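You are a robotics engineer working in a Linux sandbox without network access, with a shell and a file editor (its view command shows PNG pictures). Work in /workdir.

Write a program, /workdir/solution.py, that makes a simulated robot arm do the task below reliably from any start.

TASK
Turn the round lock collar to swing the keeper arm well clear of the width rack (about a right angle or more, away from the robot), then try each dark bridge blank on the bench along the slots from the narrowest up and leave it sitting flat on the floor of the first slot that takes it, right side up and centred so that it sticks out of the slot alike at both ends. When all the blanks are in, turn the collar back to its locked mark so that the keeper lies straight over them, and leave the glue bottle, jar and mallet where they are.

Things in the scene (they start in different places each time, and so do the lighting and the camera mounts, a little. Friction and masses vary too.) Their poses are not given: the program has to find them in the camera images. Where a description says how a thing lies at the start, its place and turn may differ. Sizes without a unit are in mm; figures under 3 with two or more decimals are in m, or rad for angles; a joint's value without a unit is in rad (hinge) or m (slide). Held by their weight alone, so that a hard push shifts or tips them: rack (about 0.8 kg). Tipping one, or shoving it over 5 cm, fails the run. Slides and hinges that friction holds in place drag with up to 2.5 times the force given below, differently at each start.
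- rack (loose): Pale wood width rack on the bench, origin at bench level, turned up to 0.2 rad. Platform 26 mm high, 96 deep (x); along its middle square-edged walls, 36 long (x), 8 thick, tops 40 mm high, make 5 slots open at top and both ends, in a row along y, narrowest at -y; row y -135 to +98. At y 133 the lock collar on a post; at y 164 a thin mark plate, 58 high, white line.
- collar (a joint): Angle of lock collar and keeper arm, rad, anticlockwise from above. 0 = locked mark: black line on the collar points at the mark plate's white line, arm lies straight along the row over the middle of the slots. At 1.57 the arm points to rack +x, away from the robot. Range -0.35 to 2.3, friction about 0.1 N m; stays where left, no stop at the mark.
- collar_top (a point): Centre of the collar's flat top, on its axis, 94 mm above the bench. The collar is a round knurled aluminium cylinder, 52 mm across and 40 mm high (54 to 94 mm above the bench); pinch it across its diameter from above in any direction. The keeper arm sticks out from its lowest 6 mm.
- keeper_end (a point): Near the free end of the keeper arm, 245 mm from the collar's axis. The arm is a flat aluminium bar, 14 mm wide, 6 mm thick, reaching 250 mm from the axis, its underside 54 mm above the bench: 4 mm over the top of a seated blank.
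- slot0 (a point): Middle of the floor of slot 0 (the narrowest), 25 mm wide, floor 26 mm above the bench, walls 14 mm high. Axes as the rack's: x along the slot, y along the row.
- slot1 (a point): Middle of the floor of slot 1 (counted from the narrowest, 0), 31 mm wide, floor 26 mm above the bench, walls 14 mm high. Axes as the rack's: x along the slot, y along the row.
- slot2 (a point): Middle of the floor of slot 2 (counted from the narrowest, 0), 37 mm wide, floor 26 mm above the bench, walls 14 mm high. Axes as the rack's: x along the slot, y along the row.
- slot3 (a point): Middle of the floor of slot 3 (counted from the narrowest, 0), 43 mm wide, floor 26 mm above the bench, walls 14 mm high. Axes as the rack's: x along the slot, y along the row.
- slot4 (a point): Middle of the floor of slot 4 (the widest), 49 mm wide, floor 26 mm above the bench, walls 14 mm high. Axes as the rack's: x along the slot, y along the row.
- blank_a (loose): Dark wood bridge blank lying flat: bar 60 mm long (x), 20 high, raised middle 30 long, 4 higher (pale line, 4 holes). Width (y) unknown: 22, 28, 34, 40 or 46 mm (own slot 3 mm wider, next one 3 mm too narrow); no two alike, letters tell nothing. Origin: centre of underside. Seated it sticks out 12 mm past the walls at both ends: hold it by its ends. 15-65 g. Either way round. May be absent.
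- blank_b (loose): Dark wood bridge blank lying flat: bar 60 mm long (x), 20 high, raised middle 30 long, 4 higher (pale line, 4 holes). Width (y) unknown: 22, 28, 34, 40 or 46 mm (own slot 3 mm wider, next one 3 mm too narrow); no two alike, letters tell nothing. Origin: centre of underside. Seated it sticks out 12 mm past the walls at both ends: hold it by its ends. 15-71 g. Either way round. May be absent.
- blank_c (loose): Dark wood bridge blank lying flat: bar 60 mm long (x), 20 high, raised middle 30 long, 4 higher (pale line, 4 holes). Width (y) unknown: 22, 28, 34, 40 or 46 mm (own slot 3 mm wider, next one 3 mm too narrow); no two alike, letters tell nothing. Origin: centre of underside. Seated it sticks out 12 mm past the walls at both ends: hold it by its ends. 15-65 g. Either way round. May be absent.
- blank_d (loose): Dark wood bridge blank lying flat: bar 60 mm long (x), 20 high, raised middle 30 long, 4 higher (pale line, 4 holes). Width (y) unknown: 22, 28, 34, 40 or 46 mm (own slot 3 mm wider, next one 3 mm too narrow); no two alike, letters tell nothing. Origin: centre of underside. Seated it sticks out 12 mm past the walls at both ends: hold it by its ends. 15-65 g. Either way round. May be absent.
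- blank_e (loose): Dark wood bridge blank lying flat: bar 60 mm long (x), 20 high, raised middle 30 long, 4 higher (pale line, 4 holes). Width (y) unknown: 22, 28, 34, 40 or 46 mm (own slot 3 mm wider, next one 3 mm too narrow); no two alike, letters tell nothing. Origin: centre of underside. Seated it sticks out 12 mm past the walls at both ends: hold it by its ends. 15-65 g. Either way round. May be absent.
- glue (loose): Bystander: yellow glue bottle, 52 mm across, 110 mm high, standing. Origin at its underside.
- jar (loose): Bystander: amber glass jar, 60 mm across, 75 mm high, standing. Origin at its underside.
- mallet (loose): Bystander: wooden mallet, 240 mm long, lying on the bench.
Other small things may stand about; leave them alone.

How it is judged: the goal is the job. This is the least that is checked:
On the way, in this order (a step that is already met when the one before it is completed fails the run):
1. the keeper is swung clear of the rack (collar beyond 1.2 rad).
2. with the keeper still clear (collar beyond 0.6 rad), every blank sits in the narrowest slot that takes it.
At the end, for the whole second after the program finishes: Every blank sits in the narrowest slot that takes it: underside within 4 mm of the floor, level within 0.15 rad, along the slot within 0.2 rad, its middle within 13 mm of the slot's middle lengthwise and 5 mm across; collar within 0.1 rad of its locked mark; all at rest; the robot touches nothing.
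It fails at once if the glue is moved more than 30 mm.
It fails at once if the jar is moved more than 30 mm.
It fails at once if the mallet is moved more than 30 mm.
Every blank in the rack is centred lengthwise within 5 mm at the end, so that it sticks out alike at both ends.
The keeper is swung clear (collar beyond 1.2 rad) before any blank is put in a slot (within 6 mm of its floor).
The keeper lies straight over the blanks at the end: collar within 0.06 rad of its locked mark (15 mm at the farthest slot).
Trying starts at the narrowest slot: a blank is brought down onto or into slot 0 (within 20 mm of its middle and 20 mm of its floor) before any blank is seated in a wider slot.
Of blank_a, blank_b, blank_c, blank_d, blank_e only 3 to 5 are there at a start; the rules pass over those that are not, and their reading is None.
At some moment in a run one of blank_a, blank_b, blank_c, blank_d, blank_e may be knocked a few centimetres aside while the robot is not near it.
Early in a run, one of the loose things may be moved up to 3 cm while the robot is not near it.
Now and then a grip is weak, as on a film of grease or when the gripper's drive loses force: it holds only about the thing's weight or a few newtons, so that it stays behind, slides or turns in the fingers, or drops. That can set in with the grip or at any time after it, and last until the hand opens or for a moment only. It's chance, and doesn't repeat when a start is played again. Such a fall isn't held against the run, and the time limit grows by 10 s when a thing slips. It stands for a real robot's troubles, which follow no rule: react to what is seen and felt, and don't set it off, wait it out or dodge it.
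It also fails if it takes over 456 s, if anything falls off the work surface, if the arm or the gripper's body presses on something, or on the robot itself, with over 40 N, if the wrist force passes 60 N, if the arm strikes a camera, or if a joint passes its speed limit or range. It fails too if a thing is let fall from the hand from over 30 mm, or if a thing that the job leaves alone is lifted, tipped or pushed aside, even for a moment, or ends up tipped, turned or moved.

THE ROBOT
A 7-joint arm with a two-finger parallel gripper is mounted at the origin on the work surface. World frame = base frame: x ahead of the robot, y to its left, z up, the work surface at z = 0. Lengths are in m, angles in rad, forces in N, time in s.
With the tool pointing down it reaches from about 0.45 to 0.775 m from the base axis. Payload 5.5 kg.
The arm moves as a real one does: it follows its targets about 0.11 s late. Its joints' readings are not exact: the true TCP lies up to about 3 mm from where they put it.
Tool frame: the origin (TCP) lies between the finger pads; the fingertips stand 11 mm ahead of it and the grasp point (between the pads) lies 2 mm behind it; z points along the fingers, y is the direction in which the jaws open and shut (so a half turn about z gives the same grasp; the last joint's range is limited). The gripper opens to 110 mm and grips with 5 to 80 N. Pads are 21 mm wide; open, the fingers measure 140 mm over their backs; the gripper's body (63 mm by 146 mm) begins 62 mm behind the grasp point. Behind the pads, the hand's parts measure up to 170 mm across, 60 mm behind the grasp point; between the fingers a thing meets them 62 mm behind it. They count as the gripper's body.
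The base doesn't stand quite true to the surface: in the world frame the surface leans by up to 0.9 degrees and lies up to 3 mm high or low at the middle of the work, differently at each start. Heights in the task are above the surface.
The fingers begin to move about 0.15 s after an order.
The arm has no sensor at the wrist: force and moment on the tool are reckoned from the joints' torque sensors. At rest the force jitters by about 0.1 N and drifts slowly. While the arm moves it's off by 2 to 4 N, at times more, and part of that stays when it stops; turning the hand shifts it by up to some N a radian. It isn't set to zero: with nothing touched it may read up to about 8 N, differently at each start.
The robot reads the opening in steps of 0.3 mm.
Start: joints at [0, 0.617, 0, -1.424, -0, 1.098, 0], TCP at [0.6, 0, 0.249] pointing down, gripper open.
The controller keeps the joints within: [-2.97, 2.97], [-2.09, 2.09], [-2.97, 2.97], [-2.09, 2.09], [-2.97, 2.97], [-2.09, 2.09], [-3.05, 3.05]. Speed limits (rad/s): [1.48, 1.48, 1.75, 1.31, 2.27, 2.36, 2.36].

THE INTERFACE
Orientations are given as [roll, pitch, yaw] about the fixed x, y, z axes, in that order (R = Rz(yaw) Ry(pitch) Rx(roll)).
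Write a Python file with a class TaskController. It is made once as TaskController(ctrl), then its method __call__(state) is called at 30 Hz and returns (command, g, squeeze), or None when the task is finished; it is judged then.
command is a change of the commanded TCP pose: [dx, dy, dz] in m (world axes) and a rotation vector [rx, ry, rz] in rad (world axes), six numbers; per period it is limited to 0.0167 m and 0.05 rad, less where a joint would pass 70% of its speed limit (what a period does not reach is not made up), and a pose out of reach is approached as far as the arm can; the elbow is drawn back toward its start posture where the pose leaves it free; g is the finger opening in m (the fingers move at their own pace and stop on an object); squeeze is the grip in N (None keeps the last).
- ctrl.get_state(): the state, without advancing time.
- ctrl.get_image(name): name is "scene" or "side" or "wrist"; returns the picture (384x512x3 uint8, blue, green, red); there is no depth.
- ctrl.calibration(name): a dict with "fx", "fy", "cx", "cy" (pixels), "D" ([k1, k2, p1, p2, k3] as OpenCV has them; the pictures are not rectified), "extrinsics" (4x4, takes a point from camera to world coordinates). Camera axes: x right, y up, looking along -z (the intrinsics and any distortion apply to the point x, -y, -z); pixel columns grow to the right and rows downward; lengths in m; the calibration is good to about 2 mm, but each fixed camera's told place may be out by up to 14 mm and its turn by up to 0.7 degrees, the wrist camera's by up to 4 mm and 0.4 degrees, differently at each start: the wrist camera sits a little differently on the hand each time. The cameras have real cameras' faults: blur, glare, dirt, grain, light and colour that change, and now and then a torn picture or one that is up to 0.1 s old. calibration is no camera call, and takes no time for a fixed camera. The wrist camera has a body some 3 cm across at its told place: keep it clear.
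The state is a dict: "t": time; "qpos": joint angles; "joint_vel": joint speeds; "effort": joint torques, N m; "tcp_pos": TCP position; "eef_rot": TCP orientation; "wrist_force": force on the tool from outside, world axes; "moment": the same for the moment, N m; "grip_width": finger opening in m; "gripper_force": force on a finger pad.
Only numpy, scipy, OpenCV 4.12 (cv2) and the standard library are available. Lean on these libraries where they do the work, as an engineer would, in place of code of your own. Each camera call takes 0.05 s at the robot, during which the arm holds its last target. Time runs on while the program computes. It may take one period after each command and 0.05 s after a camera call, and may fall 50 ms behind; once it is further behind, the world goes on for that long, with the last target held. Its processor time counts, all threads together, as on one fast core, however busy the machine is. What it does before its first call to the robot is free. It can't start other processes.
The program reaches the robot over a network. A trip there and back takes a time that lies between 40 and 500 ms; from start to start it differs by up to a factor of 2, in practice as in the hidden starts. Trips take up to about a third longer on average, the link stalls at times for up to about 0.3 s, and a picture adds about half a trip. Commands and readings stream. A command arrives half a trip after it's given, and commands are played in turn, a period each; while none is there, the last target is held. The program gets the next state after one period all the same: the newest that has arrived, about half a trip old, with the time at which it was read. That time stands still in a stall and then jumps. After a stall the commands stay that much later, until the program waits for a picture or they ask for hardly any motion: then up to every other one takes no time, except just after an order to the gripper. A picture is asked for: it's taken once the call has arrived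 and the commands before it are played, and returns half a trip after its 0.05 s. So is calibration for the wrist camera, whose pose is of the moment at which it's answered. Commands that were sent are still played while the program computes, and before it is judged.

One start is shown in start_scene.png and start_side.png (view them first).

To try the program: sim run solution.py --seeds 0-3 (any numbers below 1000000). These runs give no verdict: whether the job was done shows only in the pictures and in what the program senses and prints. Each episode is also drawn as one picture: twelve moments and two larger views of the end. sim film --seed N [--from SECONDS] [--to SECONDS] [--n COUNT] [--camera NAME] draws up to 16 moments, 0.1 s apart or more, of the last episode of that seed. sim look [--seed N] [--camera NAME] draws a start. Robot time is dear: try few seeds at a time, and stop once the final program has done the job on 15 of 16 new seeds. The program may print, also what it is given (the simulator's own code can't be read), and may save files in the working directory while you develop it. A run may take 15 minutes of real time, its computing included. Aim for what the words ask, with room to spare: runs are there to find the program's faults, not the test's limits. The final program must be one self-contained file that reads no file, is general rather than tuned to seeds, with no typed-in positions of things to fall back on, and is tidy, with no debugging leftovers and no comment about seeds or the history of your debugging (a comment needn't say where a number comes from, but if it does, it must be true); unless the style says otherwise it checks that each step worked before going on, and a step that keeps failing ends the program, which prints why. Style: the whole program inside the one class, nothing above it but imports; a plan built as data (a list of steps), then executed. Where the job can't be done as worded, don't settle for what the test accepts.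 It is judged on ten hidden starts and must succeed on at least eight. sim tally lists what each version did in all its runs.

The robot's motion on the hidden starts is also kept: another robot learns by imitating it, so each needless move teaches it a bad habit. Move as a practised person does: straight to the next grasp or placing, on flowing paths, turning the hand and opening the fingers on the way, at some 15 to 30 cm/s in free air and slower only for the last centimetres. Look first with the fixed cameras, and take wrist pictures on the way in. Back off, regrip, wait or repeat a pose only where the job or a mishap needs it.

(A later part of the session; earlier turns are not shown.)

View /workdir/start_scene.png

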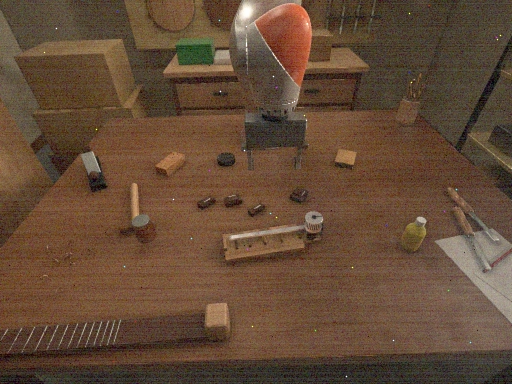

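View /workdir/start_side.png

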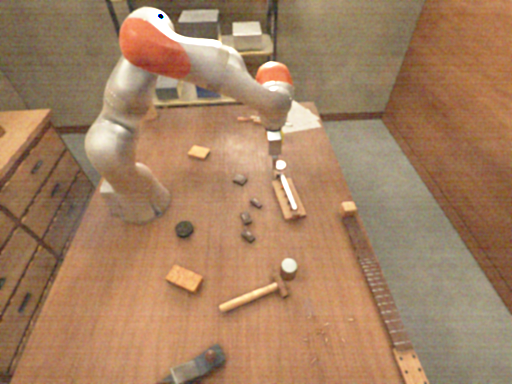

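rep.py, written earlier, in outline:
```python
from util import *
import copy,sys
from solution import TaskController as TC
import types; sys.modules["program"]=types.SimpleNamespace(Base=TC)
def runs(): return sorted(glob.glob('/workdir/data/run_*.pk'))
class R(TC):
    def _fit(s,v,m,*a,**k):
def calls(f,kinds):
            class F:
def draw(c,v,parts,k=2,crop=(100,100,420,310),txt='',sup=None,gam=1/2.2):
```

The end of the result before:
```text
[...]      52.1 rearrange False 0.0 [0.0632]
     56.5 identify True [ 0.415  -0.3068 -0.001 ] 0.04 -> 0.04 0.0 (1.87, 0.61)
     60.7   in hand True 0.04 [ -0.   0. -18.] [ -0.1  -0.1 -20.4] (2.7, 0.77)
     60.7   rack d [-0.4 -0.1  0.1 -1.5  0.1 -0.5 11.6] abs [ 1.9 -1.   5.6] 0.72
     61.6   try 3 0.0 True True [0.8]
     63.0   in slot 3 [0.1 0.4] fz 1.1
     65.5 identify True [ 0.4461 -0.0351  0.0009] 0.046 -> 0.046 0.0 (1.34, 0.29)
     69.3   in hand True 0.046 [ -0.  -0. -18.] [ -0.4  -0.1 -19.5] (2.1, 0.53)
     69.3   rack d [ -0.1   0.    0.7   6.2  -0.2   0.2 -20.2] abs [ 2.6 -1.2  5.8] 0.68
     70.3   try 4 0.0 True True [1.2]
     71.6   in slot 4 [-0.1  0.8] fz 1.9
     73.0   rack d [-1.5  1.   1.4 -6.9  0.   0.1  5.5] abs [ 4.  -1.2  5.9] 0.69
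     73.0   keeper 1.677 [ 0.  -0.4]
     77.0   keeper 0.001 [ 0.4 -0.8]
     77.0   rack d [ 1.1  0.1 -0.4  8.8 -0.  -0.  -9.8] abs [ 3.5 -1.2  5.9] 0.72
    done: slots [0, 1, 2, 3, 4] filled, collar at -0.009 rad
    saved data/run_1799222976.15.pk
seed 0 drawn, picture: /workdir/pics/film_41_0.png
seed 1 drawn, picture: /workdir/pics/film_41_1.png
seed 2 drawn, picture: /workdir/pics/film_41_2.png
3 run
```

View /workdir/pics/film_41_2.png

```bash
cd /workdir; python3 - <<'E'
from rep import *
ims=[]
for k,f in enumerate(runs()):
  for c,v,w,a,t in calls(f,('hand','identify','rack')):
    if w=='hand' and k==1 and 49<t<50:
        b=a[0];print(c._measure_in_hand(v,b),c.fits[-1].values*1e3,c.fits[-1].score); ims.append(draw(c,v,c._hand_parts(v)+c._blank_parts(v,v.hand@b.in_hand,b.width),crop=(130,60,450,310)))
    if w=='identify' and a[1]>.03 and ((k==2 and (43<t<43.5 or 51<t<51.5 or 17<t<18 or 25<t<26 or 65<t<66)) or (k==1 and 45<t<46)):
        b=a[0]; L=c._pale_lines(v,c._frame(*b.frame[:3,3]),.065); print(t,len(L),[c._width_scores(v,l).T for l in L]);c._identify(v,*a); ims.append(draw(c,v,c._hand_parts(v)+c._blank_parts(v,b.frame,b.width),crop=(130,60,450,310)))
    if w=='rack' and k==2 and (69<t<74):
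        c._track_rack(v,*a); ims.append(draw(c,v,c._hand_parts(v)+c._rack_parts(v,c.rack),crop=(130,20,450,270)))
sheet(ims,3)
E
```

View /workdir/m.png

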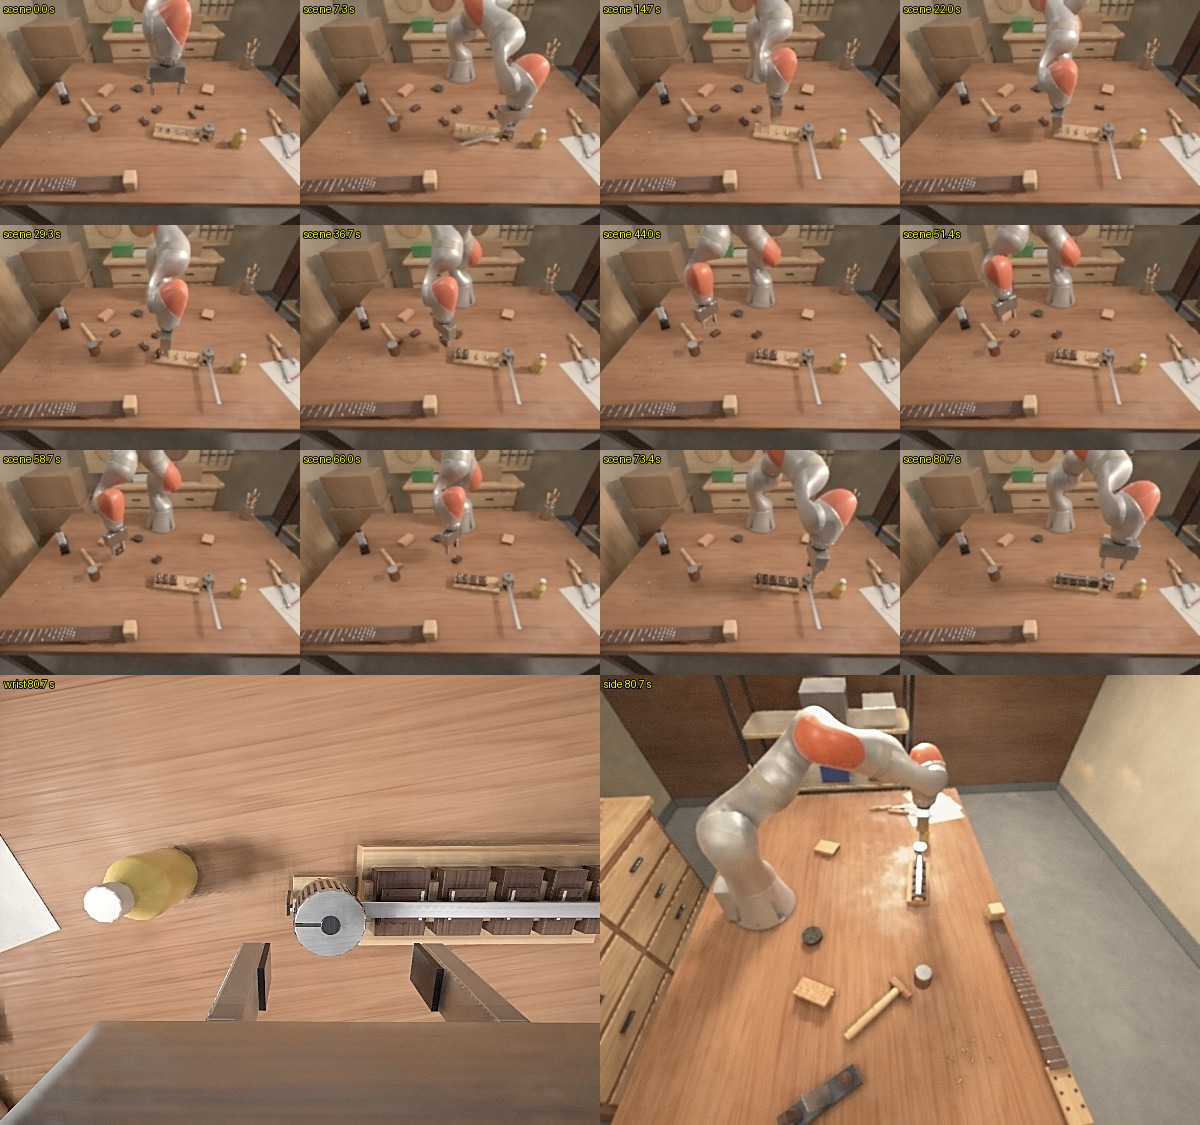

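```text
45.8417 2 [array([[1.03, 1.21, 1.02, 1.17, 1.91],
       [0.62, 0.39, 0.37, 0.49, 0.38]]), array([[0.59, 0.65, 0.66, 0.57, 0.58],
       [0.52, 0.36, 0.41, 0.75, 0.57]])]
False [-7.32 -0.19  0.1   0.15 86.62] 0.852251619240208
17.5917 1 [array([[0.53, 0.48, 0.43, 0.42, 0.42],
       [1.27, 1.14, 1.29, 1.19, 1.04]])]
25.7333 1 [array([[0.8 , 1.29, 0.7 , 0.69, 0.69],
       [0.31, 0.3 , 0.29, 0.29, 0.3 ]])]
43.1833 1 [array([[0.32, 0.32, 0.3 , 0.3 , 0.3 ],
       [0.42, 0.4 , 0.41, 0.98, 0.43]])]
51.2417 1 [array([[0.31, 0.29, 0.29, 0.29, 0.29],
       [0.42, 0.41, 0.41, 0.75, 0.44]])]
65.4917 1 [array([[0.63, 0.61, 0.66, 1.07, 1.33],
       [0.11, 0.18, 0.06, 0.05, 0.05]])]
```

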